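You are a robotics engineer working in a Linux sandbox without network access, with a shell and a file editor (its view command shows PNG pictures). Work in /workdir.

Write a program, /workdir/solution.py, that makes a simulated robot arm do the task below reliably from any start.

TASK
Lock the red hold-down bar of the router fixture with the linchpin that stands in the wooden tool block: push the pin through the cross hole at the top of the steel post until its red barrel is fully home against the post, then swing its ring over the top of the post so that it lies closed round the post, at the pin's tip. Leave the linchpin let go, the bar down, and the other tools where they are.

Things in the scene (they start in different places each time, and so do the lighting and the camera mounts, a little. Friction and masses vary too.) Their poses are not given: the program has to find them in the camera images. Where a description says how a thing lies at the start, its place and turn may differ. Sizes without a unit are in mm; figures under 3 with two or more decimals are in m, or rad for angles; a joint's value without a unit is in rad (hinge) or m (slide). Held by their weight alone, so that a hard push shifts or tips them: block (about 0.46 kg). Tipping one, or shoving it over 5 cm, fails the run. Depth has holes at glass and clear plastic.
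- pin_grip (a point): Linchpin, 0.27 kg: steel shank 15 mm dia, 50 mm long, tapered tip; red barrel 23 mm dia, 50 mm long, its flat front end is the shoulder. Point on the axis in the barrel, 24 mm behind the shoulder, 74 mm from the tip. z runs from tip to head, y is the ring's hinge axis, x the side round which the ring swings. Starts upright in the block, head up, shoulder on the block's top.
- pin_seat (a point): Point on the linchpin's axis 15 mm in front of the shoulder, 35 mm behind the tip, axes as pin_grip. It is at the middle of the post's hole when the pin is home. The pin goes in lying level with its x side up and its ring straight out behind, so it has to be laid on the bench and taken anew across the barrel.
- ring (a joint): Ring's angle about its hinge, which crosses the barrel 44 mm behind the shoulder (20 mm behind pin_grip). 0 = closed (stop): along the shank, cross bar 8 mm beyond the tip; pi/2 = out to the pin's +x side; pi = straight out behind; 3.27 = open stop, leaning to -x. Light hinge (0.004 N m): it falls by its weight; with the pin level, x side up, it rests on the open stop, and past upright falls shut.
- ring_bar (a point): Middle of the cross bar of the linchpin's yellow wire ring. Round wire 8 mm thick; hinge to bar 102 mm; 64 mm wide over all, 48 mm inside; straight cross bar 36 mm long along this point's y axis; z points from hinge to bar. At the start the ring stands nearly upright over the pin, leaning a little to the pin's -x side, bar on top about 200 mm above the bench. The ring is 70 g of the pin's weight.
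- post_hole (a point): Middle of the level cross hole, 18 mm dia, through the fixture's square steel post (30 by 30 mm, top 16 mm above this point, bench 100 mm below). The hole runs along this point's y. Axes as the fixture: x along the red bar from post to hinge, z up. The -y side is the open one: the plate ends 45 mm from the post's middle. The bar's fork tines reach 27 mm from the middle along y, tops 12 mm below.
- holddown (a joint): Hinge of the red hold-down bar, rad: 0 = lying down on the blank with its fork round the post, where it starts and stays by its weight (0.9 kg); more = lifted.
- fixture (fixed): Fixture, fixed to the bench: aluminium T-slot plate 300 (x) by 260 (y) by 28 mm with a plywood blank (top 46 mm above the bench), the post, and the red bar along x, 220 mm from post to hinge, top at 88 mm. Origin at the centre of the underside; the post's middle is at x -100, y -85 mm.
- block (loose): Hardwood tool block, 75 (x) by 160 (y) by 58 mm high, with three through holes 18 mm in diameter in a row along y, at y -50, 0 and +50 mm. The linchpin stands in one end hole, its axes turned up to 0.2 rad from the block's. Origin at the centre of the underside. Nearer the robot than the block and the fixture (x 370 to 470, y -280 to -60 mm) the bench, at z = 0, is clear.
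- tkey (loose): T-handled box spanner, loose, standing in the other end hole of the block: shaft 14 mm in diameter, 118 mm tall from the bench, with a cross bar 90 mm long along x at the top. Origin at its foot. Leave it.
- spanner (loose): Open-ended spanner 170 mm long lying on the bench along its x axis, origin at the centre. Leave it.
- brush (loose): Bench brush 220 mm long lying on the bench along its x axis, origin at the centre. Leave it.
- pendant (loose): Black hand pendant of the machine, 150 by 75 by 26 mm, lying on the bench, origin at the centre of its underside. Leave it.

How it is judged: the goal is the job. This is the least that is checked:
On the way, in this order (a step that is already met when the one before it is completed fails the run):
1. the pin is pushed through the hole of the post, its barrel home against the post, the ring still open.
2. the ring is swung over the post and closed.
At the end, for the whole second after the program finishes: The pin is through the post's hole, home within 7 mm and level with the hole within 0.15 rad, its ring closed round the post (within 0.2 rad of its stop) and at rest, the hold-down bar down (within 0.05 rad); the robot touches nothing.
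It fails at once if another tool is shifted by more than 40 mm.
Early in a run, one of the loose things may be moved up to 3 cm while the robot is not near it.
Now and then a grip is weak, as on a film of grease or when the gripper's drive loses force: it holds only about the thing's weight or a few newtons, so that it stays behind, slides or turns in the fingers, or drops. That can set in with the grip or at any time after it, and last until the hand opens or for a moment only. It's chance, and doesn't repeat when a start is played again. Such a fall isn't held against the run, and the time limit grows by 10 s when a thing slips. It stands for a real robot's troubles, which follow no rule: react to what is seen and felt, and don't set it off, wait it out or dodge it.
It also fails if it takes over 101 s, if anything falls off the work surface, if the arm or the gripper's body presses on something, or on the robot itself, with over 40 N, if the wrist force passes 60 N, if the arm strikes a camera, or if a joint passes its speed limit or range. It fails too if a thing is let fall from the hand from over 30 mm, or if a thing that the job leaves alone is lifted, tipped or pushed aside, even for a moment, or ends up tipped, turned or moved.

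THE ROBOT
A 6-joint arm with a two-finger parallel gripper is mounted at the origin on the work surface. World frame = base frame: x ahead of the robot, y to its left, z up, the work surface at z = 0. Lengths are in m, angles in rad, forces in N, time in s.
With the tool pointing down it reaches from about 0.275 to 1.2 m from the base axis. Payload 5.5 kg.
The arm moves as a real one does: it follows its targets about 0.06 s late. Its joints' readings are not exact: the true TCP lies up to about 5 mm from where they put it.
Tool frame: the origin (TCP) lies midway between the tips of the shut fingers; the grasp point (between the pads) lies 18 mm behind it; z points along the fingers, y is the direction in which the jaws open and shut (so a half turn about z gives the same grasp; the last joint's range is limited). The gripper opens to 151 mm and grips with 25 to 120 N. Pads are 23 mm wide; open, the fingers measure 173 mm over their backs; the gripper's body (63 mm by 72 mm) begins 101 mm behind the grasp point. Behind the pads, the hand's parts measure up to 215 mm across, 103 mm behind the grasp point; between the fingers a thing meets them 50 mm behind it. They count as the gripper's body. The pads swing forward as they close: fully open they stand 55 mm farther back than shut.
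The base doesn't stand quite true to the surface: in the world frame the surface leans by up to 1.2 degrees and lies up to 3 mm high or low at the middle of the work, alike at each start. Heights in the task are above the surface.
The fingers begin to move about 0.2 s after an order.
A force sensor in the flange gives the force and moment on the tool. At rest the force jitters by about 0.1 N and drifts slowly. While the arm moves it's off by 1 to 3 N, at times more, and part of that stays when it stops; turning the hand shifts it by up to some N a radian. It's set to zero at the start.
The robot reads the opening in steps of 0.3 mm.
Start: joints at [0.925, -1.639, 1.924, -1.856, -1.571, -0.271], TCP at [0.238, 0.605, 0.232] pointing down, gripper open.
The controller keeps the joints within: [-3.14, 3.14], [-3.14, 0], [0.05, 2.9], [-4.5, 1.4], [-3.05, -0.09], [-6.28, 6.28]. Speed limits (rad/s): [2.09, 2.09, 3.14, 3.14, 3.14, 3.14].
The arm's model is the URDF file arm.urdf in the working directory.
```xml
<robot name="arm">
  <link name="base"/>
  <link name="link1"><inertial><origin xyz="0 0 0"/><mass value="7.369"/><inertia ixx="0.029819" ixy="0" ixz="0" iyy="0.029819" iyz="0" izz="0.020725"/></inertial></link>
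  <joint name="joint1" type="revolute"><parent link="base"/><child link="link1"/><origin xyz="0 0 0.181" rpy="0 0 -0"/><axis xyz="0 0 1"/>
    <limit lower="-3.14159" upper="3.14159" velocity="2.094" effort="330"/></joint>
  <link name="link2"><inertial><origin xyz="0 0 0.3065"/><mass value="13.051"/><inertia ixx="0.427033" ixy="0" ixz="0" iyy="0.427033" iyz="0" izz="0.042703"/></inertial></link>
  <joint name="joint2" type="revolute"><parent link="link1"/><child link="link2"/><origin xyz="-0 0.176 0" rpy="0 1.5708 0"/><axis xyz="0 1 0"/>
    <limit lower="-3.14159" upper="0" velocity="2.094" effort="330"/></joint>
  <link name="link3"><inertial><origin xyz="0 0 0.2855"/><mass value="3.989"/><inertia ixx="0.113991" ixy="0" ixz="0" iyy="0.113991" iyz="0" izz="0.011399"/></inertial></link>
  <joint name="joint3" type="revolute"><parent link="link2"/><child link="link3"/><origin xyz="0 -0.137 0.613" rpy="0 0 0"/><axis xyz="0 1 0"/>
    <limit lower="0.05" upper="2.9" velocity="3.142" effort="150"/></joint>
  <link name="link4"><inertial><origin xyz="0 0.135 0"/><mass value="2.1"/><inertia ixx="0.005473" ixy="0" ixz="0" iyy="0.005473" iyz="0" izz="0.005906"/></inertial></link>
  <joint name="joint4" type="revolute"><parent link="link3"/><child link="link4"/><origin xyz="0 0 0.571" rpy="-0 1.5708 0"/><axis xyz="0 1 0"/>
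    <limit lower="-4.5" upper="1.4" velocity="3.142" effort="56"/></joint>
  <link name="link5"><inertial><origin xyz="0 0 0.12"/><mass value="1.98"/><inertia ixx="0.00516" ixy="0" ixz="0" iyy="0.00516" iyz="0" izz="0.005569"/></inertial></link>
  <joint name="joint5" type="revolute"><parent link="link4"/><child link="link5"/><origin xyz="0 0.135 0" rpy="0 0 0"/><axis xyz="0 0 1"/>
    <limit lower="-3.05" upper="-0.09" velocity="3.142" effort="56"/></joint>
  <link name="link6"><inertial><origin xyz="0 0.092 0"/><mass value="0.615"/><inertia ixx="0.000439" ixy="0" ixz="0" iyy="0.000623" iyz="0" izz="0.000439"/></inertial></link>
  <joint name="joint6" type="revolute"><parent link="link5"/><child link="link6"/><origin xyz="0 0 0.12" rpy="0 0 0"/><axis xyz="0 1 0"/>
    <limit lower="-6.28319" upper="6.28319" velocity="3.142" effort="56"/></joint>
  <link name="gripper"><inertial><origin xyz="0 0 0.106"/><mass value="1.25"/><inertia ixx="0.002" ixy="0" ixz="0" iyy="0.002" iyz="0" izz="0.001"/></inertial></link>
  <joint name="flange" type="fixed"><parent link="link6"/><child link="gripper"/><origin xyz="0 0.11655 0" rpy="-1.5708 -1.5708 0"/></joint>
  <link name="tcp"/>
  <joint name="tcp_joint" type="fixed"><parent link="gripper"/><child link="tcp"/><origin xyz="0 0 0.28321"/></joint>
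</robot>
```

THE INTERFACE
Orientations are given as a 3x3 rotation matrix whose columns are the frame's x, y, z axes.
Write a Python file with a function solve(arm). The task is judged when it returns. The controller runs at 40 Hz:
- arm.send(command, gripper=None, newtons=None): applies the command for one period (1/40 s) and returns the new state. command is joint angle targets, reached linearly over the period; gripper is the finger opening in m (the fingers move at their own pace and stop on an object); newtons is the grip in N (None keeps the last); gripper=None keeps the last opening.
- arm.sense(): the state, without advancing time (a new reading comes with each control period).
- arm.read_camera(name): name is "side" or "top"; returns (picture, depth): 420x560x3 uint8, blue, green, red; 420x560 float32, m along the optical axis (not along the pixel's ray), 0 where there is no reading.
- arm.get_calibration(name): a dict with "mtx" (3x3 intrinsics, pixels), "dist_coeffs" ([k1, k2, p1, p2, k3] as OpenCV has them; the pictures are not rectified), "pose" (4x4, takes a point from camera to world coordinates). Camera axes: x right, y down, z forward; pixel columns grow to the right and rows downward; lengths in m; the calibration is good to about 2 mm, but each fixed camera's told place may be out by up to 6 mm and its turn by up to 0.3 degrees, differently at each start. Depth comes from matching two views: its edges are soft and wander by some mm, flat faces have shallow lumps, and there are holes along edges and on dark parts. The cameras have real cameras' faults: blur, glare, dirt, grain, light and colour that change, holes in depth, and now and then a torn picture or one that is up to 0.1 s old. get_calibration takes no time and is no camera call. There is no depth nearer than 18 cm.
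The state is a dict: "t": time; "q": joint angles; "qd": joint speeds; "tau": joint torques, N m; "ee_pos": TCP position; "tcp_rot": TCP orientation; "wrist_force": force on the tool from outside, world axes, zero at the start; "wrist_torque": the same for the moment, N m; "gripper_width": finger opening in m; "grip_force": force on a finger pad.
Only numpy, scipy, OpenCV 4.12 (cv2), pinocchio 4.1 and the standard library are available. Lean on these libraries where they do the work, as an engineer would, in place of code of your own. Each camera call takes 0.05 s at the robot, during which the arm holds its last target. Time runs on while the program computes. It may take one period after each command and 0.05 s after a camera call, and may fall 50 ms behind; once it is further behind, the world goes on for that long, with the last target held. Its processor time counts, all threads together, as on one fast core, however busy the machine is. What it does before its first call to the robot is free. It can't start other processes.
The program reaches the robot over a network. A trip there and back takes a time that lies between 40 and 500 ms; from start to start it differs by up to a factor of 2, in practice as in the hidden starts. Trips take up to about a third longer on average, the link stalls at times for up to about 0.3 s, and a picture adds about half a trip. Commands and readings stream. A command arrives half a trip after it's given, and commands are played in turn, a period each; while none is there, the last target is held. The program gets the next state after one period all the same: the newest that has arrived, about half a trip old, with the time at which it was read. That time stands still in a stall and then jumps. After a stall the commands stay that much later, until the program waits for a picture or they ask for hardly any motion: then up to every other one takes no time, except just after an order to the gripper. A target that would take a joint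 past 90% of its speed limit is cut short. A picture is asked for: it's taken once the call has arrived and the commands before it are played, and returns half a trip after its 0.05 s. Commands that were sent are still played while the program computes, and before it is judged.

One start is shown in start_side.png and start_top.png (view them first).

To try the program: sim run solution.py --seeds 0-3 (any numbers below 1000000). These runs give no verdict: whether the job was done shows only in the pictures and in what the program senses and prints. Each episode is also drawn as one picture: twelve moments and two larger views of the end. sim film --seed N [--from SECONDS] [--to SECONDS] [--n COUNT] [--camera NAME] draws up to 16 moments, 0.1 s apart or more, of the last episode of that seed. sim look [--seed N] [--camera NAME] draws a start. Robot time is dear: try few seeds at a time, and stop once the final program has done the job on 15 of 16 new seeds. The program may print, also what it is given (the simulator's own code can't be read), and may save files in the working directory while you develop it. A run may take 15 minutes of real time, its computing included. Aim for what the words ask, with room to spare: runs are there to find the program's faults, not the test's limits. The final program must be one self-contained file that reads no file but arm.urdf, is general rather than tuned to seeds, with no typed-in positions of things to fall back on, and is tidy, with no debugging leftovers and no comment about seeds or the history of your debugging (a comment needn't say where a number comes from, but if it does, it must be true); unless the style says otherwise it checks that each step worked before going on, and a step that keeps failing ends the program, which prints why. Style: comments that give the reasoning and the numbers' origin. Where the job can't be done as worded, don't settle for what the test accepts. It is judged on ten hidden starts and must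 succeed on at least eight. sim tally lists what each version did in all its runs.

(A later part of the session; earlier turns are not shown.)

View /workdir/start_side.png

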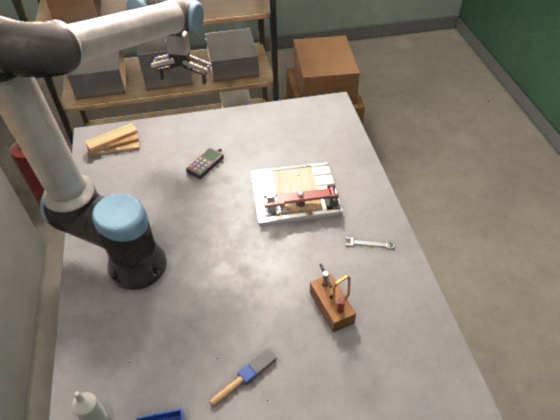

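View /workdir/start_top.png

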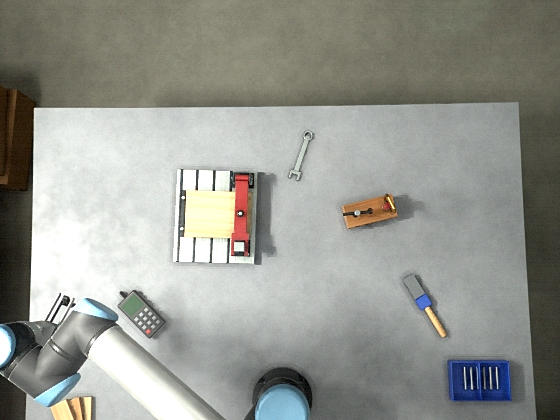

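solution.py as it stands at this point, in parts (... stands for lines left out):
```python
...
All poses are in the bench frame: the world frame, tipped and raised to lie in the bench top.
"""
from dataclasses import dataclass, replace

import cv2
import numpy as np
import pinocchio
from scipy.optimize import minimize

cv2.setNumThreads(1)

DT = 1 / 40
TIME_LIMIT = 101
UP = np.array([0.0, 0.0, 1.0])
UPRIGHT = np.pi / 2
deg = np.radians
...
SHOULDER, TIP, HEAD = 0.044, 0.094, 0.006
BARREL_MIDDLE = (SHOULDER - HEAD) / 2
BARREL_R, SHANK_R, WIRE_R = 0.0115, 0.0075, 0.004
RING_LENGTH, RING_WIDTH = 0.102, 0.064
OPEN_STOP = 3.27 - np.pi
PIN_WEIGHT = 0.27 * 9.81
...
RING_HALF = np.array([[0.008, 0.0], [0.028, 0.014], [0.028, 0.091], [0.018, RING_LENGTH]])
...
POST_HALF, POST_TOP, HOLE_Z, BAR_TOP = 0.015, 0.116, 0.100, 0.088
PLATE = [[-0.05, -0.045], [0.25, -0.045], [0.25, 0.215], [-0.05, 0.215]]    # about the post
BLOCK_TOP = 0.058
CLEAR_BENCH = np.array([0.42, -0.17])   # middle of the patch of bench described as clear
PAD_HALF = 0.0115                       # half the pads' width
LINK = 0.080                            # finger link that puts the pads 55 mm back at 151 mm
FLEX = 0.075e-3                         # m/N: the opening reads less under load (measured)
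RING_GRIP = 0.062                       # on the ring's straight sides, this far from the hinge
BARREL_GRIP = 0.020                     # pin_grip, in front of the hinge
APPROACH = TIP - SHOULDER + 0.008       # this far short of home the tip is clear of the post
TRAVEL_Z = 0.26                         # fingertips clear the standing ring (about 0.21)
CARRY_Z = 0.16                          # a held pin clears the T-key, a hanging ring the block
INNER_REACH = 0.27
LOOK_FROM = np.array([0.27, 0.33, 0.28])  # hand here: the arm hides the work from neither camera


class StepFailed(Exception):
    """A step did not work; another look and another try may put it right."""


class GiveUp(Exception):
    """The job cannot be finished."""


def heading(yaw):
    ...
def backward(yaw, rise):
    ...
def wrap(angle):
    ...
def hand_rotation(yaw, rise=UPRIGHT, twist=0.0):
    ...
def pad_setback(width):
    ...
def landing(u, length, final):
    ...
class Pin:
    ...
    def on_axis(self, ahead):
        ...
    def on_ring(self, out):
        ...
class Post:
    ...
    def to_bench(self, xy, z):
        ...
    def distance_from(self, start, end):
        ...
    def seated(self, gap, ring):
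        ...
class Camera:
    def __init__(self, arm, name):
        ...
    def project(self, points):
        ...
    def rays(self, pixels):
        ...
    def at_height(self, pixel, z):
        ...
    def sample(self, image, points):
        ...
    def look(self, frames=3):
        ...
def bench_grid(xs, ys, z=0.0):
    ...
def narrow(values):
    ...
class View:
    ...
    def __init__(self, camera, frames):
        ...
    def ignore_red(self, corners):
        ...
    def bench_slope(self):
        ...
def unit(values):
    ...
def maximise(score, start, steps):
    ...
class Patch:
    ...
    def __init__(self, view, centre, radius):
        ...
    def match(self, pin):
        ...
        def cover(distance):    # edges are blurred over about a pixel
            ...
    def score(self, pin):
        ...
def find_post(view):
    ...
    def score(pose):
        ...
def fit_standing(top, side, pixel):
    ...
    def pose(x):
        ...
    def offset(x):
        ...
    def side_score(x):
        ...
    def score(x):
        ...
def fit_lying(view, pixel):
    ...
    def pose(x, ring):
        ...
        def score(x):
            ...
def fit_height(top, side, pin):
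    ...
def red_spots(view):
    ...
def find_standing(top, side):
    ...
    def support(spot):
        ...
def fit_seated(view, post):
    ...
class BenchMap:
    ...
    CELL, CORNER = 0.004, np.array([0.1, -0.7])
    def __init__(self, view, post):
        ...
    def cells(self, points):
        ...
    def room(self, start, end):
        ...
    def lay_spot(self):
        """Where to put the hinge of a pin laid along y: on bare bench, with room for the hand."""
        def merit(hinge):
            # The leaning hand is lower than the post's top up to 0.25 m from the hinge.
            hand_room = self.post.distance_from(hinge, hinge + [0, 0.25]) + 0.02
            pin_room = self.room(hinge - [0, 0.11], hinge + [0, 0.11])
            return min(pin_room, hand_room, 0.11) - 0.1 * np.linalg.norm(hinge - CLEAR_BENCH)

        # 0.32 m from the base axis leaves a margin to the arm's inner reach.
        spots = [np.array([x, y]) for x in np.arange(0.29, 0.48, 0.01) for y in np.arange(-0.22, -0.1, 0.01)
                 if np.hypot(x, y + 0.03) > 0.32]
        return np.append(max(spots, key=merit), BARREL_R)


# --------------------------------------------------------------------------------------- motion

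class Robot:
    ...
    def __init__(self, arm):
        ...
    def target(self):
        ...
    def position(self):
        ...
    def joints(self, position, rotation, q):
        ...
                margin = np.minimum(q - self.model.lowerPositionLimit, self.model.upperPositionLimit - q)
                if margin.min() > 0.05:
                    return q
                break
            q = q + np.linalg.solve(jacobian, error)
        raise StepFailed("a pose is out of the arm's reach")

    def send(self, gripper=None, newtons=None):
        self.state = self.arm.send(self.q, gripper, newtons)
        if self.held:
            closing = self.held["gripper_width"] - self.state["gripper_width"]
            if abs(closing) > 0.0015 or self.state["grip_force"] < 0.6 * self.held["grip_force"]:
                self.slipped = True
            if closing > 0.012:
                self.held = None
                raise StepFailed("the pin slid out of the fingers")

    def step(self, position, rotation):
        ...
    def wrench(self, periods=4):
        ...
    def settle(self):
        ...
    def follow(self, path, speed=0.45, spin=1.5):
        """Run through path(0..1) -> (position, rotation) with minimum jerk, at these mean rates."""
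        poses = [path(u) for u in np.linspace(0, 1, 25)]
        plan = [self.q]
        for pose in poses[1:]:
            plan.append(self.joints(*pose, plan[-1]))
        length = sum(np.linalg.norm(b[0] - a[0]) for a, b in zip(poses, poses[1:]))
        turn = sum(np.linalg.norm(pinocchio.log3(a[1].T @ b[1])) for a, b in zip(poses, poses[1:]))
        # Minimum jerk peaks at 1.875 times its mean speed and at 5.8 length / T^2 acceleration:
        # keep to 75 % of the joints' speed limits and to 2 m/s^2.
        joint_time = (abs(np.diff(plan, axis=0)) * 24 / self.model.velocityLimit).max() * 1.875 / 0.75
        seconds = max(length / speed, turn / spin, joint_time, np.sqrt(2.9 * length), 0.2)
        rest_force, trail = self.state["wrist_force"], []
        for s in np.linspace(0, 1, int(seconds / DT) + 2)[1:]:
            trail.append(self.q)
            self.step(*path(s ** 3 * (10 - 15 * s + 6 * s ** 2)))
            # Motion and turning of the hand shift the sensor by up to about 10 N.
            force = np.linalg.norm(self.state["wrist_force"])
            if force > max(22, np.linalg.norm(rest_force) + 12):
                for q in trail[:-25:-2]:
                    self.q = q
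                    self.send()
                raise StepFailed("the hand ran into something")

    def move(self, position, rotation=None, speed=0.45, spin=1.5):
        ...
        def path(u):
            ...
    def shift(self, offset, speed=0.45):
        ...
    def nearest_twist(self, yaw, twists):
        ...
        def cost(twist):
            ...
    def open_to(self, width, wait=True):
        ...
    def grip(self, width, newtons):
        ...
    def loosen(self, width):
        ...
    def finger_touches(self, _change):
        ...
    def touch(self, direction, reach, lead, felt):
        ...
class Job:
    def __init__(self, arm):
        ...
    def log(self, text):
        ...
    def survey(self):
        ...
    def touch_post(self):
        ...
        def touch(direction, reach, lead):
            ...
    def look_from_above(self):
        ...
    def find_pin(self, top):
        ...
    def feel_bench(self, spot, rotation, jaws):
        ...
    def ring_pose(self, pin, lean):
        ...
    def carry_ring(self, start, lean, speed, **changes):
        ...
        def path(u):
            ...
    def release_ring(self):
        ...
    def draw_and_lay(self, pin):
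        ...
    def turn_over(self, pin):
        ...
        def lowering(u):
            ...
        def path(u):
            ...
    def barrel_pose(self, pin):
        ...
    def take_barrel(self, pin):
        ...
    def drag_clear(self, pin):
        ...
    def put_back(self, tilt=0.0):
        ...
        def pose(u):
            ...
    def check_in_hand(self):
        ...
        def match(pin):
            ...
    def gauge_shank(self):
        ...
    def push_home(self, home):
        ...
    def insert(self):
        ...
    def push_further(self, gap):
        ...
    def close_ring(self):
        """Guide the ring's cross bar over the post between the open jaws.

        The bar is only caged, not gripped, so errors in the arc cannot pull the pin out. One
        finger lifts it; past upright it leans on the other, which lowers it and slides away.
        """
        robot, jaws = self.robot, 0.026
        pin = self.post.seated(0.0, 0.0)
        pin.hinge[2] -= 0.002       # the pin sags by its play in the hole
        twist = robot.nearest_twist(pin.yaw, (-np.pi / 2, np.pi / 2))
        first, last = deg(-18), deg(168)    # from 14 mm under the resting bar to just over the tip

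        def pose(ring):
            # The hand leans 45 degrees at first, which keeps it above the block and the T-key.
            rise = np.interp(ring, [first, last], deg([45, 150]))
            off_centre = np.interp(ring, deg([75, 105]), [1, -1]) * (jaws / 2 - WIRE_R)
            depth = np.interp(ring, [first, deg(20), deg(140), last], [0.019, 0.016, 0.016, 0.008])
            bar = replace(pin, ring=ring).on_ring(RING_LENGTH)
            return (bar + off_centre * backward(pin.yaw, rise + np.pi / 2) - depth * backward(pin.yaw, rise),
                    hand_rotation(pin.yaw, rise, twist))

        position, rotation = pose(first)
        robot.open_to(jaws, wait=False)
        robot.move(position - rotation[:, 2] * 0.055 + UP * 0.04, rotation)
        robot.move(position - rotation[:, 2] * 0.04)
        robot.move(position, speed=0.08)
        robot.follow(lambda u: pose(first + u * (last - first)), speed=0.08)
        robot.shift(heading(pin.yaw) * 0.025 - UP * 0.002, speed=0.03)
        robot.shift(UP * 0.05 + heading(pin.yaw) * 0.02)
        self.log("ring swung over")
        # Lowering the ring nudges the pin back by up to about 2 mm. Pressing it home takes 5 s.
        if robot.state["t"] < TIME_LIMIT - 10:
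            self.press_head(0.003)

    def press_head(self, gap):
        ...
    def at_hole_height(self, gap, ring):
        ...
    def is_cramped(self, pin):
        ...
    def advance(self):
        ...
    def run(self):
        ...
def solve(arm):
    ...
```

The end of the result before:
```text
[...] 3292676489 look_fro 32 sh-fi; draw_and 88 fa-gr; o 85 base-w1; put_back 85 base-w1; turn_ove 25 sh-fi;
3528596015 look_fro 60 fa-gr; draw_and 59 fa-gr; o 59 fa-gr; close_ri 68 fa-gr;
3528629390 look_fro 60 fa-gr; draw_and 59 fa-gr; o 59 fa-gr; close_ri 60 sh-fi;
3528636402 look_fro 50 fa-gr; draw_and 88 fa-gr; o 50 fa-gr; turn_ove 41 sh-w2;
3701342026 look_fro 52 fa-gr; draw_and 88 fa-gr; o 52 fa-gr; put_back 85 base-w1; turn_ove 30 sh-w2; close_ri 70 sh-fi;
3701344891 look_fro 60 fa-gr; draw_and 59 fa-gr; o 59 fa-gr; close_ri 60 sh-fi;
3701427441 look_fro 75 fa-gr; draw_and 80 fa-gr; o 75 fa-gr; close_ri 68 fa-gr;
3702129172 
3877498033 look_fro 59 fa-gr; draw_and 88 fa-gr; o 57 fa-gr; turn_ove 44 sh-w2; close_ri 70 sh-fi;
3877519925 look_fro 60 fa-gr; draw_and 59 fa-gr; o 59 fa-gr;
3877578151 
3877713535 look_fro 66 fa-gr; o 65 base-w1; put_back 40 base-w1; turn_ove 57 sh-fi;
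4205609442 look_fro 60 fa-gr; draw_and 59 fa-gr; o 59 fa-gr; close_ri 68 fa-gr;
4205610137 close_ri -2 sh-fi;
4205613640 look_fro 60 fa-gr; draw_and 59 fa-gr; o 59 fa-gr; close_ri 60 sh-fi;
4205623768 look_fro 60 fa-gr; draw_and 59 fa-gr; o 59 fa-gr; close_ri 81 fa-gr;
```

```bash
cd /workdir && cat > posts.py <<'E'
import pickle,numpy as np,solution as S
class A:
    def __init__(s,d):s.d=d;s.i=0
    def sense(s):return s.d['s']
    def get_calibration(s,n):return s.d[n+'_cal']
    def read_camera(s,n):s.i+=1;return s.d[n][s.i%3]
o=[]
for i in range(40):
    j=S.Job(A(pickle.load(open(f'data/g{i}.pkl','rb'))));j.survey()
    v=j.top.look();v.ignore_red(j.post.to_bench([[-0.03, -0.03], [0.24, -0.03], [0.24, 0.03], [-0.03, 0.03]], .088));sv=j.side.look();p,q,of=S.find_standing(v,sv)
    sp=S.BenchMap(v,j.post).lay_spot()
    o.append([*j.post.hole[:2],j.post.yaw,*p.hinge[:2],p.yaw,p.ring,*sp[:2]]);print(i,np.round(o[-1],3))
np.save('posts.npy',o)
E
python3 posts.py
```

```text
0 [ 0.488  0.228  1.238  0.601 -0.089 -1.594  1.486  0.42  -0.17 ]
1 [ 0.416  0.135  1.892  0.46  -0.298 -1.609  1.473  0.3   -0.15 ]
2 [ 0.48   0.152  1.289  0.632 -0.175 -2.103  1.462  0.42  -0.17 ]
3 [ 0.411  0.111  1.632  0.511 -0.19  -1.863  1.445  0.33  -0.18 ]
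4 [ 0.435  0.19   1.271  0.509 -0.269 -1.866  1.439  0.36  -0.16 ]
5 [ 0.492  0.077  1.422  0.566 -0.294 -2.091  1.474  0.39  -0.18 ]
6 [ 0.483  0.112  1.49   0.617 -0.2   -1.546  1.49   0.38  -0.15 ]
7 [ 0.376  0.235  1.378  0.474 -0.21  -1.377  1.426  0.29  -0.17 ]
8 [ 0.469  0.027  1.776  0.579 -0.321 -1.729  1.455  0.34  -0.22 ]
9 [ 0.459  0.191  1.762  0.501 -0.072 -1.422  1.457  0.34  -0.17 ]
10 [ 0.452  0.035  1.326  0.547 -0.415 -1.329  1.426  0.29  -0.17 ]
11 [ 0.429  0.061  1.246  0.529 -0.373 -1.732  1.49   0.3   -0.16 ]
12 [ 0.358  0.28   1.336  0.452 -0.209 -1.877  1.447  0.3   -0.17 ]
13 [ 0.474  0.053  1.408  0.509 -0.386 -1.857  1.473  0.31  -0.18 ]
14 [ 0.462  0.159  1.829  0.527 -0.226 -1.572  1.427  0.33  -0.17 ]
15 [ 0.427  0.138  1.256  0.527 -0.368 -1.548  1.442  0.36  -0.18 ]
16 [ 0.376  0.217  1.458  0.492 -0.239 -1.178  1.489  0.29  -0.17 ]
17 [ 0.443  0.141  1.483  0.508 -0.273 -1.417  1.474  0.35  -0.17 ]
18 [ 0.401  0.137  1.281  0.55  -0.328 -1.392  1.434  0.36  -0.2  ]
19 [ 0.468  0.265  1.264  0.575 -0.206 -1.556  1.49   0.42  -0.17 ]
20 [ 0.425  0.106  1.596  0.502 -0.244 -1.235  1.49   0.35  -0.2  ]
21 [ 0.505  0.172  1.283  0.622 -0.163 -1.826  1.492  0.42  -0.17 ]
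22 [ 0.484 -0.022  1.683  0.583 -0.382 -1.485  1.498  0.33  -0.2  ]
23 [ 0.413  0.145  1.3    0.506 -0.293 -1.838  1.451  0.35  -0.17 ]
24 [ 0.413  0.185  1.581  0.535 -0.125 -1.905  1.489  0.33  -0.14 ]
25 [ 0.404  0.093  1.484  0.48  -0.221 -1.172  1.433  0.29  -0.22 ]
26 [ 0.432  0.11   1.719  0.513 -0.274 -1.906  1.431  0.32  -0.2  ]
27 [ 0.397  0.188  1.448  0.5   -0.215 -1.956  1.473  0.35  -0.17 ]
28 [ 0.458  0.094  1.254  0.545 -0.403 -1.067  1.443  0.35  -0.17 ]
29 [ 0.394  0.236  1.407  0.499 -0.231 -1.62   1.49   0.35  -0.17 ]
30 [ 0.444  0.04   1.644  0.579 -0.248 -1.839  1.451  0.39  -0.22 ]
31 [ 0.434  0.198  1.551  0.498 -0.223 -1.601  1.489  0.35  -0.17 ]
32 [ 0.413  0.169  1.45   0.537 -0.143 -1.409  1.481  0.32  -0.13 ]
33 [ 0.434  0.142  1.399  0.549 -0.316 -1.697  1.482  0.37  -0.17 ]
34 [ 0.431  0.094  1.688  0.525 -0.231 -1.169  1.488  0.34  -0.19 ]
35 [ 0.486 -0.011  1.891  0.514 -0.34  -1.341  1.44   0.32  -0.19 ]
36 [ 0.429  0.082  1.507  0.573 -0.342 -1.27   1.435  0.31  -0.22 ]
37 [ 0.412  0.192  1.721  0.487 -0.129 -1.899  1.468  0.3   -0.17 ]
38 [ 0.418  0.099  1.667  0.526 -0.327 -1.706  1.471  0.36  -0.22 ]
39 [ 0.483  0.184  1.443  0.603 -0.131 -1.797  1.472  0.42  -0.16 ]
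```

```bash
cd /workdir && python3 - <<'E'
s=open('solution.py').read()
def rep(a,b):
    global s
    assert s.count(a)==1,a
    s=s.replace(a,b)
rep('''

class StepFailed''','''
# The arm as capsules (joint, from, to, radius) in the joints' frames. The lengths follow the URDF
# and the hand's description; the radii are estimates for an arm of this size.
SHOULDER_PARTS = [(1, [0, 0, -0.18], [0, 0, 0.03], 0.085), (2, [0, -0.13, 0], [0, 0.03, 0], 0.078),
                  (2, [0, 0, 0], [0, 0, 0.6], 0.06)]
HAND_PARTS = [(4, [0, -0.02, 0], [0, 0.12, 0], 0.05), (5, [0, 0, -0.03], [0, 0, 0.12], 0.046),
              (6, [0, -0.01, 0], [0, 0.26, 0], 0.046), (6, [0, 0.26, 0], [0, 0.38, 0], 0.035)]


class StepFailed''')
rep('''    def send(self, gripper''','''    def self_clearance(self, q):
        """The least gap between the wrist and hand, and the base, shoulder and upper arm."""
        pinocchio.forwardKinematics(self.model, self.data, q)

        def spheres(parts):
            centres = [np.linspace(start, end, 12) @ self.data.oMi[joint].rotation.T
                       + self.data.oMi[joint].translation for joint, start, end, _ in parts]
            return np.vstack(centres), np.repeat([part[3] for part in parts], 12)
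        (a, a_radius), (b, b_radius) = spheres(SHOULDER_PARTS), spheres(HAND_PARTS)
        return (cdist(a, b) - a_radius[:, None] - b_radius).min()

    def plan(self, poses):
        """Joint angles for a row of poses, starting from the present ones."""
        plan = [self.q]
        for pose in poses:
            plan.append(self.joints(*pose, plan[-1]))
        return plan[1:]

    def send(self, gripper''')
rep('''        plan = [self.q]
        for pose in poses[1:]:
            plan.append(self.joints(*pose, plan[-1]))
''','''        plan = self.plan(poses)
        if min(map(self.self_clearance, plan[2::2])) < 0.012:
            raise StepFailed("the hand would come too near the arm's shoulder")
''')
rep("from scipy.optimize import minimize\n","from scipy.optimize import minimize\nfrom scipy.spatial.distance import cdist\n")
a=s.index("        def pose(ring):\n            # The hand leans 45");b=s.index("        robot.shift(heading(pin.yaw) * 0.025")
s=s[:a]+'''        def pose(ring, sway):
            # The hand leans 45 degrees at first, which keeps it above the block and the T-key.
            rise = np.interp(ring, [first, last], deg([45, 150]))
            normal = backward(pin.yaw, rise + np.pi / 2)        # of the pads
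            sway = pinocchio.exp3(normal * np.interp(ring, [first, deg(75)], [sway, 0]))
            rotation = sway @ hand_rotation(pin.yaw, rise, twist)
            off_centre = np.interp(ring, deg([75, 105]), [1, -1]) * (jaws / 2 - WIRE_R)
            depth = np.interp(ring, [first, deg(20), deg(140), last], [0.019, 0.016, 0.016, 0.008])
            bar = replace(pin, ring=ring).on_ring(RING_LENGTH)
            return bar + off_centre * normal + depth * rotation[:, 2], rotation

        def room(sway):
            try:
                return robot.self_clearance(robot.plan([robot.target(), pose(first, sway)])[-1])
            except StepFailed:
                return 0.0

        # Leaning back can bring the hand near the arm's shoulder. Swaying it outward in the pads'
        # plane changes nothing for the bar, and up to 20 degrees the finger fits inside the ring.
        sway = next((sway for sway in deg([0, 5, 10, 15]) if room(sway) > 0.06), deg(20))
        position, rotation = pose(first, sway)
        robot.open_to(jaws, wait=False)
        robot.move(position - rotation[:, 2] * 0.055 + UP * 0.04, rotation)
        robot.move(position - rotation[:, 2] * 0.04)
        robot.move(position, speed=0.08)
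        robot.follow(lambda u: pose(first + u * (last - first), sway), speed=0.08)
'''+s[b:]
open('solution.py','w').write(s)
E
cat > kin.py <<'E'
import numpy as np,pickle,solution as S,sys,io,contextlib,time
g=pickle.load(open('data/g0.pkl','rb'))
class A:
    def __init__(s):s.st=dict(g['s']);s.st['t']=0.;s.Q=[];s.st['wrist_force']=np.zeros(3)
    def sense(s):return s.st
    def get_calibration(s,n):return g[n+'_cal']
    def send(s,q,w=None,n=None):
        s.st=dict(s.st,q=q,qd=q*0,t=s.st['t']+.025,gripper_width=s.st['gripper_width'] if w is None else w);s.Q.append(q);return s.st
P=np.load('posts.npy')
ex=[P[12]+np.r_[-.015,0,-.1,np.zeros(6)],P[12]+np.r_[-.015,.02,.5,np.zeros(6)],P[7]+np.r_[0,-.03,-.15,np.zeros(6)],P[18]+np.r_[-.01,-.02,-.05,np.zeros(6)],P[12]+np.r_[-.01,0,0,-.02,0,.5,0,-.01,0],P[12]+np.r_[0,0,0,-.03,.03,-.25,0,-.01,0]]
for i,p in enumerate(list(P)+ex):
    a=A();j=S.Job(a);r=j.robot;j.post=S.Post(np.array([p[0],p[1],.1]),p[2]);j.lay_spot=np.array([p[7],p[8],S.BARREL_R]);j.bench_z=0
    r.grip=lambda *x:None;r.touch=lambda *x:r.target()[0]
    out=[]
    def st(n,f):
        a.Q=[];t=a.st['t']
        try:
            with contextlib.redirect_stdout(io.StringIO()):f()
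            out.append('%s %3.0f %.1fs'%(n,1e3*min(map(r.self_clearance,a.Q[::4])),a.st['t']-t))
        except S.StepFailed as e:out.append(n+' FAIL '+str(e))
    def look():
        pos,rot=r.target()
        if pos[2]<S.CARRY_Z-.005:r.move(pos*[1,1,0]+S.UP*S.CARRY_Z)
        r.move(S.LOOK_FROM,S.hand_rotation(np.arctan2(rot[1,1],rot[0,1])+np.pi/2),speed=.6)
    st('post',lambda:(r.move(j.post.hole+S.UP*.05,S.hand_rotation(p[2])),look()))
    st('draw',lambda:(j.draw_and_lay(S.Pin(np.array([p[3],p[4],.102]),p[5],S.UPRIGHT,p[6])),look()))
    def tk():
        j.take_barrel(S.Pin(j.lay_spot,-np.pi/2,0,-.07));r.move(*j.barrel_pose(S.Pin(j.lay_spot+S.UP*.16,np.pi,0,0)),speed=.2)
        po,ro=j.barrel_pose(j.post.seated(0,0));r.move(po+S.UP*.05,ro,speed=.2,spin=1.3)
    st('take',tk);st('close',j.close_ring);st('look',look)
    print(i,' | '.join(out))
t=time.time();[r.self_clearance(r.q) for _ in range(100)];print((time.time()-t)*10,'ms')
E
python3 kin.py
```

```text
0 post 294 2.3s | draw 156 9.1s | take 208 7.8s | close 204 11.3s | look 267 1.4s
1 post 268 2.8s | draw  70 9.7s | take 126 7.9s | close 209 11.7s | look 249 1.5s
2 post 294 2.5s | draw 156 9.4s | take 208 7.6s | close 203 11.3s | look 255 1.5s
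3 post 272 2.9s | draw  75 9.4s | take 157 7.8s | close 211 11.6s | look 233 1.5s
4 post 289 2.4s | draw 111 9.4s | take 168 7.9s | close 148 11.6s | look 235 1.4s
5 post 294 2.9s | draw 126 9.6s | take 192 7.5s | close 236 11.4s | look 266 1.6s
6 post 294 2.7s | draw 133 9.5s | take 177 7.5s | close 233 11.4s | look 265 1.5s
7 post 280 2.2s | draw  48 9.5s | take 127 8.6s | close 102 11.9s | look 217 1.3s
8 post 293 3.1s | draw  60 10.1s | take 177 7.7s | close 204 11.8s | look 273 1.7s
9 post 293 2.4s | draw  90 9.1s | take 160 7.8s | close 264 11.4s | look 270 1.4s
10 post 285 3.1s | draw  48 10.7s | take 127 8.2s | close 219 11.5s | look 242 1.8s
11 post 276 3.1s | draw  64 10.5s | take 130 8.1s | close 120 11.7s | look 224 1.7s
12 post 286 2.0s | draw  56 9.5s | take 134 8.7s | close  71 12.1s | look 217 1.2s
13 post 294 3.0s | draw  57 10.5s | take 145 8.1s | close 254 11.4s | look 256 1.7s
14 post 294 2.6s | draw  82 9.4s | take 154 7.8s | close 246 11.5s | look 272 1.5s
15 post 274 2.7s | draw 101 10.0s | take 174 7.9s | close 142 11.6s | look 225 1.4s
16 post 276 2.4s | draw  48 9.6s | take 127 8.5s | close  99 11.9s | look 217 1.3s
17 post 291 2.6s | draw  98 9.4s | take 166 7.8s | close 175 11.5s | look 244 1.5s
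18 post 260 2.8s | draw  91 9.7s | take 181 8.0s | close 116 11.8s | look 213 1.5s
19 post 294 2.2s | draw 156 9.2s | take 208 7.9s | close 187 11.4s | look 264 1.3s
20 post 278 2.9s | draw  81 9.3s | take 176 7.7s | close 222 11.6s | look 239 1.5s
21 post 294 2.4s | draw 156 9.3s | take 208 7.7s | close 239 11.2s | look 270 1.5s
22 post 294 3.3s | draw  62 10.4s | take 165 7.7s | close 210 11.8s | look 281 1.9s
23 post 269 2.7s | draw  98 9.6s | take 166 7.9s | close 111 11.8s | look 220 1.4s
24 post 282 2.5s | draw 100 9.3s | take 143 7.8s | close 157 11.6s | look 237 1.4s
25 post 263 3.0s | draw FAIL a pose is out of the arm's reach | take 126 6.4s | close 177 11.7s | look 222 1.6s
26 post 281 2.8s | draw  52 9.8s | take 159 7.9s | close 227 11.6s | look 248 1.5s
27 post 277 2.5s | draw  98 9.3s | take 166 7.9s | close 147 11.7s | look 223 1.4s
28 post 292 2.8s | draw  98 10.1s | take 166 7.9s | close 191 11.4s | look 240 1.6s
29 post 288 2.2s | draw  98 9.3s | take 166 8.0s | close 133 11.7s | look 227 1.3s
30 post 281 3.1s | draw 111 9.5s | take 206 7.5s | close 217 11.7s | look 252 1.7s
31 post 291 2.4s | draw  98 9.2s | take 166 7.9s | close 188 11.4s | look 248 1.4s
32 post 277 2.6s | draw  99 9.2s | take 133 7.9s | close 136 11.6s | look 229 1.4s
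33 post 278 2.6s | draw 114 9.7s | take 177 7.7s | close 154 11.5s | look 236 1.4s
34 post 279 2.9s | draw  78 9.4s | take 167 7.7s | close 224 11.6s | look 246 1.6s
35 post 294 3.2s | draw  59 9.9s | take 155 7.6s | close 179 11.9s | look 292 1.8s
36 post 277 3.0s | draw  30 10.4s | take 161 8.2s | close 214 11.6s | look 236 1.6s
37 post 284 2.4s | draw  56 9.4s | take 134 8.2s | close 227 11.5s | look 244 1.4s
38 post 274 2.9s | draw  81 9.8s | take 188 7.7s | close 223 11.7s | look 238 1.6s
39 post 294 2.4s | draw 160 9.1s | take 205 7.5s | close 232 11.3s | look 267 1.4s
40 post 280 2.0s | draw  56 9.5s | take 134 8.7s | close  19 12.9s | look 205 1.2s
41 post 286 2.0s | draw  56 9.4s | take 134 8.3s | close 192 11.5s | look 237 1.2s
42 post 272 2.4s | draw  48 9.5s | take 127 8.6s | close  58 12.3s | look 202 1.3s
43 post 247 2.9s | draw  91 9.7s | take 181 8.0s | close  95 12.0s | look 198 1.6s
44 post 282 2.0s | draw  48 9.3s | take 127 8.8s | close  58 12.2s | look 213 1.2s
45 post 286 2.0s | draw  48 9.5s | take 127 8.8s | close  71 12.1s | look 217 1.2s
0.11217832565307617 ms
```

```bash
cd /workdir && sed -e 's/for i,p in enumerate(list(P)+ex):/for i,p in [(25,P[25]),(36,P[36])]:/' -e "s/except S.StepFailed as e:out/except S.StepFailed as e:import traceback;traceback.print_exc();print(r.q,r.target()[0]);out/" kin.py > k2.py; python3 k2.py
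```

```text
[-0.85653317 -2.30059756  2.65757239 -2.19614905 -1.79676117 -2.4579577 ] [ 0.29       -0.20560109  0.09450942]
25 post 263 3.0s | draw FAIL a pose is out of the arm's reach | take 126 6.4s | close 177 11.7s | look 222 1.6s
36 post 277 3.0s | draw  30 10.4s | take 161 8.2s | close 214 11.6s | look 236 1.6s
0.11257648468017578 ms
Traceback (most recent call last):
  File "/workdir/k2.py", line 18, in st
    with contextlib.redirect_stdout(io.StringIO()):f()
                                                   ~^^
  File "/workdir/k2.py", line 26, in <lambda>
    st('draw',lambda:(j.draw_and_lay(S.Pin(np.array([p[3],p[4],.102]),p[5],S.UPRIGHT,p[6])),look()))
                      ~~~~~~~~~~~~~~^^^^^^^^^^^^^^^^^^^^^^^^^^^^^^^^^^^^^^^^^^^^^^^^^^^^^^^
  File "/workdir/solution.py", line 843, in draw_and_lay
    self.carry_ring(pin, lean, 0.07, ring=deg(5), hinge=spot + UP * 0.005)
    ~~~~~~~~~~~~~~~^^^^^^^^^^^^^^^^^^^^^^^^^^^^^^^^^^^^^^^^^^^^^^^^^^^^^^^
  File "/workdir/solution.py", line 797, in carry_ring
    self.robot.follow(path, speed, spin=1.1)
    ~~~~~~~~~~~~~~~~~^^^^^^^^^^^^^^^^^^^^^^^
  File "/workdir/solution.py", line 546, in follow
    plan = self.plan(poses)
  File "/workdir/solution.py", line 509, in plan
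    plan.append(self.joints(*pose, plan[-1]))
                ~~~~~~~~~~~^^^^^^^^^^^^^^^^^
  File "/workdir/solution.py", line 492, in joints
    raise StepFailed("a pose is out of the arm's reach")
solution.StepFailed: a pose is out of the arm's reach
```

```bash
cd /workdir && cat > k3.py <<'E'
exec(open('kin.py').read().split('ex=[')[0])
for y in np.arange(-.22,-.1,.02):
  row=''
  for x in np.arange(.29,.38,.01):
    p=P[25];a=A();j=S.Job(a);r=j.robot;j.lay_spot=np.array([x,y,S.BARREL_R]);r.grip=lambda *x:None
    r.move(S.LOOK_FROM,S.hand_rotation(1.5))
    try:
        with contextlib.redirect_stdout(io.StringIO()):j.draw_and_lay(S.Pin(np.array([p[3],p[4],.102]),p[5],S.UPRIGHT,p[6]))
        row+='%4.0f/%.2f'%(1e3*min(map(r.self_clearance,a.Q[::4])),np.max(a.Q,0)[2])
    except S.StepFailed:row+='     FAIL'
  print('%.2f'%y,row)
E
python3 k3.py; python3 - <<'E'
import numpy as np
P=np.load('/workdir/posts.npy');print([i for i,p in enumerate(P) if p[7]<.315])
E
```

```text
-0.22      FAIL     FAIL  30/2.84  40/2.82  50/2.80  60/2.79  70/2.77  81/2.75  91/2.73 101/2.71
-0.20      FAIL  33/2.84  43/2.82  52/2.80  62/2.78  71/2.77  81/2.75  91/2.73 100/2.72 110/2.70
-0.18   40/2.83  49/2.81  57/2.80  66/2.78  75/2.76  84/2.75  93/2.73 101/2.71 110/2.70 118/2.68
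-0.16   55/2.80  64/2.79  73/2.77  80/2.76  88/2.74  96/2.73 103/2.71 111/2.69 119/2.68 127/2.66
-0.14   69/2.77  77/2.76  85/2.75  92/2.73 100/2.72 107/2.70 115/2.69 122/2.67 130/2.66 138/2.64
-0.12   83/2.75  90/2.74  99/2.72 105/2.71 112/2.69 119/2.68 126/2.67 133/2.65 141/2.64 148/2.62
[1, 7, 10, 11, 12, 13, 16, 25, 36, 37]
```

```bash
cd /workdir && python3 - <<'E'
s=open('solution.py').read()
def rep(a,b):
    global s
    assert s.count(a)==1,a
    s=s.replace(a,b)
rep('''        # 0.32 m from the base axis leaves a margin to the arm's inner reach.
        spots = [np.array([x, y]) for x in np.arange(0.29, 0.48, 0.01) for y in np.arange(-0.22, -0.1, 0.01)
                 if np.hypot(x, y + 0.03) > 0.32]
''','''        # 0.32 m from the base axis leaves a margin to the arm's inner reach. Below x + y = 0.11 m
        # the leaning hand would fold the elbow to within 0.08 rad of its limit.
        spots = [np.array([x, y]) for x in np.arange(0.29, 0.48, 0.01) for y in np.arange(-0.22, -0.1, 0.01)
                 if np.hypot(x, y + 0.03) > 0.32 and x + y > 0.115]
''')
rep('''        def room(sway):
            try:
                return robot.self_clearance(robot.plan([robot.target(), pose(first, sway)])[-1])
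            except StepFailed:
                return 0.0
''','''        def room(sway):
            position, rotation = pose(first, sway)
            try:
                return robot.self_clearance(robot.joints(position - rotation[:, 2] * 0.055, rotation, robot.q))
            except StepFailed:
                return 0.0
''')
rep("if room(sway) > 0.06), deg(20))","if room(sway) > 0.05), deg(20))\n        print('DBG sway', sway)")
open('solution.py','w').write(s)
s=open('posts.py').read()
s=s.replace("sp=S.BenchMap(v,j.post).lay_spot()","M=S.BenchMap(v,j.post);sp=M.lay_spot();print('room %.3f hand %.3f'%(M.room(sp[:2]-[0,.11],sp[:2]+[0,.11]) if 0 else M.room(sp-[0,.11,0],sp+[0,.11,0]),j.post.distance_from(sp,sp+[0,.25,0])),end=' ')")
open('posts.py','w').write(s)
s=open('kin.py').read()
s=s.replace("with contextlib.redirect_stdout(io.StringIO()):f()","o=io.StringIO()\n            with contextlib.redirect_stdout(o):f()\n            n+=o.getvalue()[8:13] if n=='close' else ''")
s=s.replace("    print(i,","""    def sl():
        r.slipped=True;j.draw_and_lay.__func__(j,S.Pin(np.array([p[3],p[4],.102]),p[5],S.UPRIGHT,p[6]))
    class R2(S.Robot):
        slipped=property(lambda s:s.target()[0][2]>.17,lambda s,v:None)
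    r.__class__=R2;st('slip',lambda:(j.draw_and_lay(S.Pin(np.array([p[3],p[4],.102]),p[5],S.UPRIGHT,p[6])),look()));r.__class__=S.Robot;r.slipped=False
    st('put',lambda:(tk(),j.put_back(.2),look()))
    r.loosen=lambda w:None
    st('turn',lambda:(j.turn_over(S.Pin(j.lay_spot+[0,.04,0],np.pi/2,0,-.07)),look()))
    print(i,""")
open('kin.py','w').write(s)
E
python3 posts.py; python3 kin.py
```

```text
room 0.140 hand 0.163 0 [ 0.488  0.228  1.238  0.601 -0.089 -1.594  1.486  0.42  -0.17 ]
room 0.092 hand 0.121 1 [ 0.416  0.135  1.892  0.46  -0.298 -1.609  1.473  0.3   -0.15 ]
room 0.118 hand 0.093 2 [ 0.48   0.152  1.289  0.632 -0.175 -2.103  1.462  0.42  -0.17 ]
room 0.114 hand 0.091 3 [ 0.411  0.111  1.632  0.511 -0.19  -1.863  1.445  0.33  -0.18 ]
room 0.111 hand 0.125 4 [ 0.435  0.19   1.271  0.509 -0.269 -1.866  1.439  0.36  -0.16 ]
room 0.113 hand 0.102 5 [ 0.492  0.077  1.422  0.566 -0.294 -2.091  1.474  0.39  -0.18 ]
room 0.113 hand 0.104 6 [ 0.483  0.112  1.49   0.617 -0.2   -1.546  1.49   0.38  -0.15 ]
room 0.120 hand 0.177 7 [ 0.376  0.235  1.378  0.474 -0.21  -1.377  1.426  0.29  -0.17 ]
room 0.114 hand 0.129 8 [ 0.469  0.027  1.776  0.579 -0.321 -1.729  1.455  0.34  -0.22 ]
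room 0.112 hand 0.163 9 [ 0.459  0.191  1.762  0.501 -0.072 -1.422  1.457  0.34  -0.17 ]
room 0.108 hand 0.162 10 [ 0.452  0.035  1.326  0.547 -0.415 -1.329  1.426  0.29  -0.17 ]
room 0.108 hand 0.130 11 [ 0.429  0.061  1.246  0.529 -0.373 -1.732  1.49   0.3   -0.16 ]
room 0.112 hand 0.208 12 [ 0.358  0.28   1.336  0.452 -0.209 -1.877  1.447  0.3   -0.17 ]
room 0.111 hand 0.164 13 [ 0.474  0.053  1.408  0.509 -0.386 -1.857  1.473  0.31  -0.18 ]
room 0.117 hand 0.154 14 [ 0.462  0.159  1.829  0.527 -0.226 -1.572  1.427  0.33  -0.17 ]
room 0.120 hand 0.096 15 [ 0.427  0.138  1.256  0.527 -0.368 -1.548  1.442  0.36  -0.18 ]
room 0.107 hand 0.162 16 [ 0.376  0.217  1.458  0.492 -0.239 -1.178  1.489  0.29  -0.17 ]
room 0.116 hand 0.111 17 [ 0.443  0.141  1.483  0.508 -0.273 -1.417  1.474  0.35  -0.17 ]
room 0.116 hand 0.096 18 [ 0.401  0.137  1.281  0.55  -0.328 -1.392  1.434  0.36  -0.2  ]
room 0.116 hand 0.191 19 [ 0.468  0.265  1.264  0.575 -0.206 -1.556  1.49   0.42  -0.17 ]
room 0.112 hand 0.094 20 [ 0.425  0.106  1.596  0.502 -0.244 -1.235  1.49   0.35  -0.2  ]
room 0.129 hand 0.125 21 [ 0.505  0.172  1.283  0.622 -0.163 -1.826  1.492  0.42  -0.17 ]
room 0.112 hand 0.154 22 [ 0.484 -0.022  1.683  0.583 -0.382 -1.485  1.498  0.33  -0.2  ]
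room 0.119 hand 0.090 23 [ 0.413  0.145  1.3    0.506 -0.293 -1.838  1.451  0.35  -0.17 ]
room 0.113 hand 0.112 24 [ 0.413  0.185  1.581  0.535 -0.125 -1.905  1.489  0.33  -0.14 ]
room 0.087 hand 0.094 25 [ 0.404  0.093  1.484  0.48  -0.221 -1.172  1.433  0.32  -0.2  ]
room 0.111 hand 0.127 26 [ 0.432  0.11   1.719  0.513 -0.274 -1.906  1.431  0.32  -0.2  ]
room 0.112 hand 0.118 27 [ 0.397  0.188  1.448  0.5   -0.215 -1.956  1.473  0.35  -0.17 ]
room 0.114 hand 0.109 28 [ 0.458  0.094  1.254  0.545 -0.403 -1.067  1.443  0.35  -0.17 ]
room 0.112 hand 0.162 29 [ 0.394  0.236  1.407  0.499 -0.231 -1.62   1.49   0.35  -0.17 ]
room 0.067 hand 0.055 30 [ 0.444  0.04   1.644  0.579 -0.248 -1.839  1.451  0.39  -0.22 ]
room 0.112 hand 0.145 31 [ 0.434  0.198  1.551  0.498 -0.223 -1.601  1.489  0.35  -0.17 ]
room 0.114 hand 0.105 32 [ 0.413  0.169  1.45   0.537 -0.143 -1.409  1.481  0.32  -0.13 ]
room 0.110 hand 0.090 33 [ 0.434  0.142  1.399  0.549 -0.316 -1.697  1.482  0.37  -0.17 ]
room 0.116 hand 0.097 34 [ 0.431  0.094  1.688  0.525 -0.231 -1.169  1.488  0.34  -0.19 ]
room 0.111 hand 0.166 35 [ 0.486 -0.011  1.891  0.514 -0.34  -1.341  1.44   0.32  -0.19 ]
room 0.107 hand 0.139 36 [ 0.429  0.082  1.507  0.573 -0.342 -1.27   1.435  0.29  -0.17 ]
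room 0.112 hand 0.159 37 [ 0.412  0.192  1.721  0.487 -0.129 -1.899  1.468  0.3   -0.17 ]
room 0.083 hand 0.090 38 [ 0.418  0.099  1.667  0.526 -0.327 -1.706  1.471  0.36  -0.22 ]
room 0.118 hand 0.113 39 [ 0.483  0.184  1.443  0.603 -0.131 -1.797  1.472  0.42  -0.16 ]
0 post 294 2.3s | draw 156 9.1s | take 208 7.8s | close 0.34 204 11.3s | look 267 1.4s | slip 157 10.5s | put 179 15.2s | turn 193 16.7s
1 post 268 2.8s | draw  70 9.7s | take 126 7.9s | close 0.34 209 11.7s | look 249 1.5s | slip  73 11.4s | put  88 15.2s | turn  44 13.7s
2 post 294 2.5s | draw 156 9.4s | take 208 7.6s | close 0.26 203 11.3s | look 255 1.5s | slip 157 10.7s | put 179 14.6s | turn 193 16.7s
3 post 272 2.9s | draw  75 9.4s | take 157 7.8s | close 0.34 211 11.6s | look 233 1.5s | slip  75 10.9s | put 111 15.0s | turn  61 13.5s
4 post 289 2.4s | draw 111 9.4s | take 168 7.9s | close 0.34 148 11.6s | look 235 1.4s | slip 112 10.9s | put 136 15.2s | turn  97 13.1s
5 post 294 2.9s | draw 126 9.6s | take 192 7.5s | close 0.0
 236 11.4s | look 266 1.6s | slip 127 11.1s | put 157 14.3s | turn 120 12.9s
6 post 294 2.7s | draw 133 9.5s | take 177 7.5s | close 0.0
 233 11.4s | look 265 1.5s | slip 134 11.0s | put 150 14.2s | turn 118 12.8s
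7 post 280 2.2s | draw  48 9.5s | take 127 8.6s | close 0.34 102 11.9s | look 217 1.3s | slip  48 11.2s | put  81 16.7s | turn  26 14.0s
8 post 293 3.1s | draw  60 10.1s | take 177 7.7s | close 0.34 204 11.8s | look 273 1.7s | slip  60 11.6s | put 123 14.9s | turn  66 13.5s
9 post 293 2.4s | draw  90 9.1s | take 160 7.8s | close 0.0
 258 11.4s | look 270 1.4s | slip  91 10.6s | put 119 15.4s | turn  74 13.3s
10 post 285 3.1s | draw  48 10.7s | take 127 8.2s | close 0.34 219 11.5s | look 242 1.8s | slip  48 12.4s | put  81 15.3s | turn  26 14.0s
11 post 276 3.1s | draw  64 10.5s | take 130 8.1s | close 0.0
 120 11.7s | look 224 1.7s | slip  65 12.2s | put  88 15.1s | turn  39 13.8s
12 post 286 2.0s | draw  56 9.5s | take 134 8.7s | close 0.34  71 12.1s | look 217 1.2s | slip  57 11.1s | put  88 16.9s | turn  35 13.8s
13 post 294 3.0s | draw  57 10.5s | take 145 8.1s | close 0.34 254 11.4s | look 256 1.7s | slip  57 12.1s | put  96 15.3s | turn  42 13.7s
14 post 294 2.6s | draw  82 9.4s | take 154 7.8s | close 0.34 246 11.5s | look 272 1.5s | slip  82 11.0s | put 111 15.3s | turn  64 13.5s
15 post 274 2.7s | draw 101 10.0s | take 174 7.9s | close 0.34 142 11.6s | look 225 1.4s | slip 102 11.4s | put 136 15.1s | turn 135 17.2s
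16 post 276 2.4s | draw  48 9.6s | take 127 8.5s | close 0.17  99 11.9s | look 217 1.3s | slip  48 11.3s | put  81 16.5s | turn  26 14.0s
17 post 291 2.6s | draw  98 9.4s | take 166 7.8s | close 0.0
 175 11.5s | look 244 1.5s | slip  99 10.9s | put 127 15.0s | turn  84 13.2s
18 post 260 2.8s | draw  91 9.7s | take 181 8.0s | close 0.34 116 11.8s | look 213 1.5s | slip  91 11.2s | put 137 15.3s | turn 147 17.2s
19 post 294 2.2s | draw 156 9.2s | take 208 7.9s | close 0.34 187 11.4s | look 264 1.3s | slip 157 10.6s | put 179 15.5s | turn 193 16.7s
20 post 278 2.9s | draw  81 9.3s | take 176 7.7s | close 0.34 222 11.6s | look 239 1.5s | slip  81 10.8s | put 129 15.0s | turn  78 13.3s
21 post 294 2.4s | draw 156 9.3s | take 208 7.7s | close 0.34 239 11.2s | look 270 1.5s | slip 157 10.7s | put 179 14.8s | turn 149 12.6s
22 post 294 3.3s | draw  62 10.4s | take 165 7.7s | close 0.34 210 11.8s | look 281 1.9s | slip  62 11.9s | put 113 14.5s | turn  58 13.6s
23 post 269 2.7s | draw  98 9.6s | take 166 7.9s | close 0.17 111 11.8s | look 220 1.4s | slip  99 11.1s | put 127 15.1s | turn 119 17.3s
24 post 282 2.5s | draw 100 9.3s | take 143 7.8s | close 0.0
 157 11.6s | look 237 1.4s | slip 102 10.9s | put 112 15.1s | turn  77 13.3s
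25 post 263 3.0s | draw  52 9.3s | take 159 8.0s | close 0.34 177 11.7s | look 222 1.6s | slip  52 10.8s | put 105 15.3s | turn  48 13.7s
26 post 281 2.8s | draw  52 9.8s | take 159 7.9s | close 0.34 227 11.6s | look 248 1.5s | slip  52 11.3s | put 105 15.4s | turn  48 13.7s
27 post 277 2.5s | draw  98 9.3s | take 166 7.9s | close 0.34 147 11.7s | look 223 1.4s | slip  99 10.8s | put 127 15.3s | turn 119 17.3s
28 post 292 2.8s | draw  98 10.1s | take 166 7.9s | close 0.17 170 11.5s | look 240 1.6s | slip  99 11.6s | put 127 14.8s | turn  84 13.2s
29 post 288 2.2s | draw  98 9.3s | take 166 8.0s | close 0.34 133 11.7s | look 227 1.3s | slip  99 10.8s | put 127 15.7s | turn 119 17.3s
30 post 281 3.1s | draw 111 9.5s | take 206 7.5s | close 0.34 217 11.7s | look 252 1.7s | slip 111 10.9s | put 160 14.4s | turn 189 17.0s
31 post 291 2.4s | draw  98 9.2s | take 166 7.9s | close 0.08 188 11.4s | look 248 1.4s | slip  99 10.8s | put 127 15.3s | turn  84 13.2s
32 post 277 2.6s | draw  99 9.2s | take 133 7.9s | close 0.08 136 11.6s | look 229 1.4s | slip 102 10.9s | put 105 15.0s | turn  74 13.3s
33 post 278 2.6s | draw 114 9.7s | take 177 7.7s | close 0.08 154 11.5s | look 236 1.4s | slip 115 11.2s | put 143 14.8s | turn 140 17.2s
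34 post 279 2.9s | draw  78 9.4s | take 167 7.7s | close 0.34 224 11.6s | look 246 1.6s | slip  78 10.9s | put 120 14.9s | turn  69 13.4s
35 post 294 3.2s | draw  59 9.9s | take 155 7.6s | close 0.34 178 12.0s | look 292 1.8s | slip  59 11.4s | put 104 14.5s | turn  49 13.7s
36 post 277 3.0s | draw  48 10.3s | take 127 8.2s | close 0.34 214 11.6s | look 236 1.6s | slip  48 12.0s | put  81 15.5s | turn  26 14.0s
37 post 284 2.4s | draw  56 9.4s | take 134 8.2s | close 0.34 227 11.5s | look 244 1.4s | slip  57 11.1s | put  88 16.0s | turn  35 13.8s
38 post 274 2.9s | draw  81 9.8s | take 188 7.7s | close 0.34 223 11.7s | look 238 1.6s | slip  81 11.3s | put 139 15.0s | turn 159 17.2s
39 post 294 2.4s | draw 160 9.1s | take 205 7.5s | close 0.17 232 11.3s | look 267 1.4s | slip 161 10.5s | put 179 14.6s | turn 189 16.7s
40 post 280 2.0s | draw  56 9.5s | take 134 8.7s | close 0.34  19 12.9s | look 205 1.2s | slip  57 11.1s | put  88 17.0s | turn  67 17.9s
41 post 286 2.0s | draw  56 9.4s | take 134 8.3s | close 0.34 192 11.5s | look 237 1.2s | slip  57 11.1s | put  88 16.7s | turn  35 13.8s
42 post 272 2.4s | draw  48 9.5s | take 127 8.6s | close 0.34  58 12.3s | look 202 1.3s | slip  48 11.2s | put  81 16.6s | turn  26 14.0s
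43 post 247 2.9s | draw  91 9.7s | take 181 8.0s | close 0.34  95 12.0s | look 198 1.6s | slip  91 11.2s | put 137 15.2s | turn 147 17.2s
44 post 282 2.0s | draw  48 9.3s | take 127 8.8s | close 0.34  58 12.2s | look 213 1.2s | slip  48 11.1s | put  81 17.1s | turn  26 14.0s
45 post 286 2.0s | draw  48 9.5s | take 127 8.8s | close 0.34  71 12.1s | look 217 1.2s | slip  48 11.2s | put  81 17.1s | turn  26 14.0s
0.1099252700805664 ms
```

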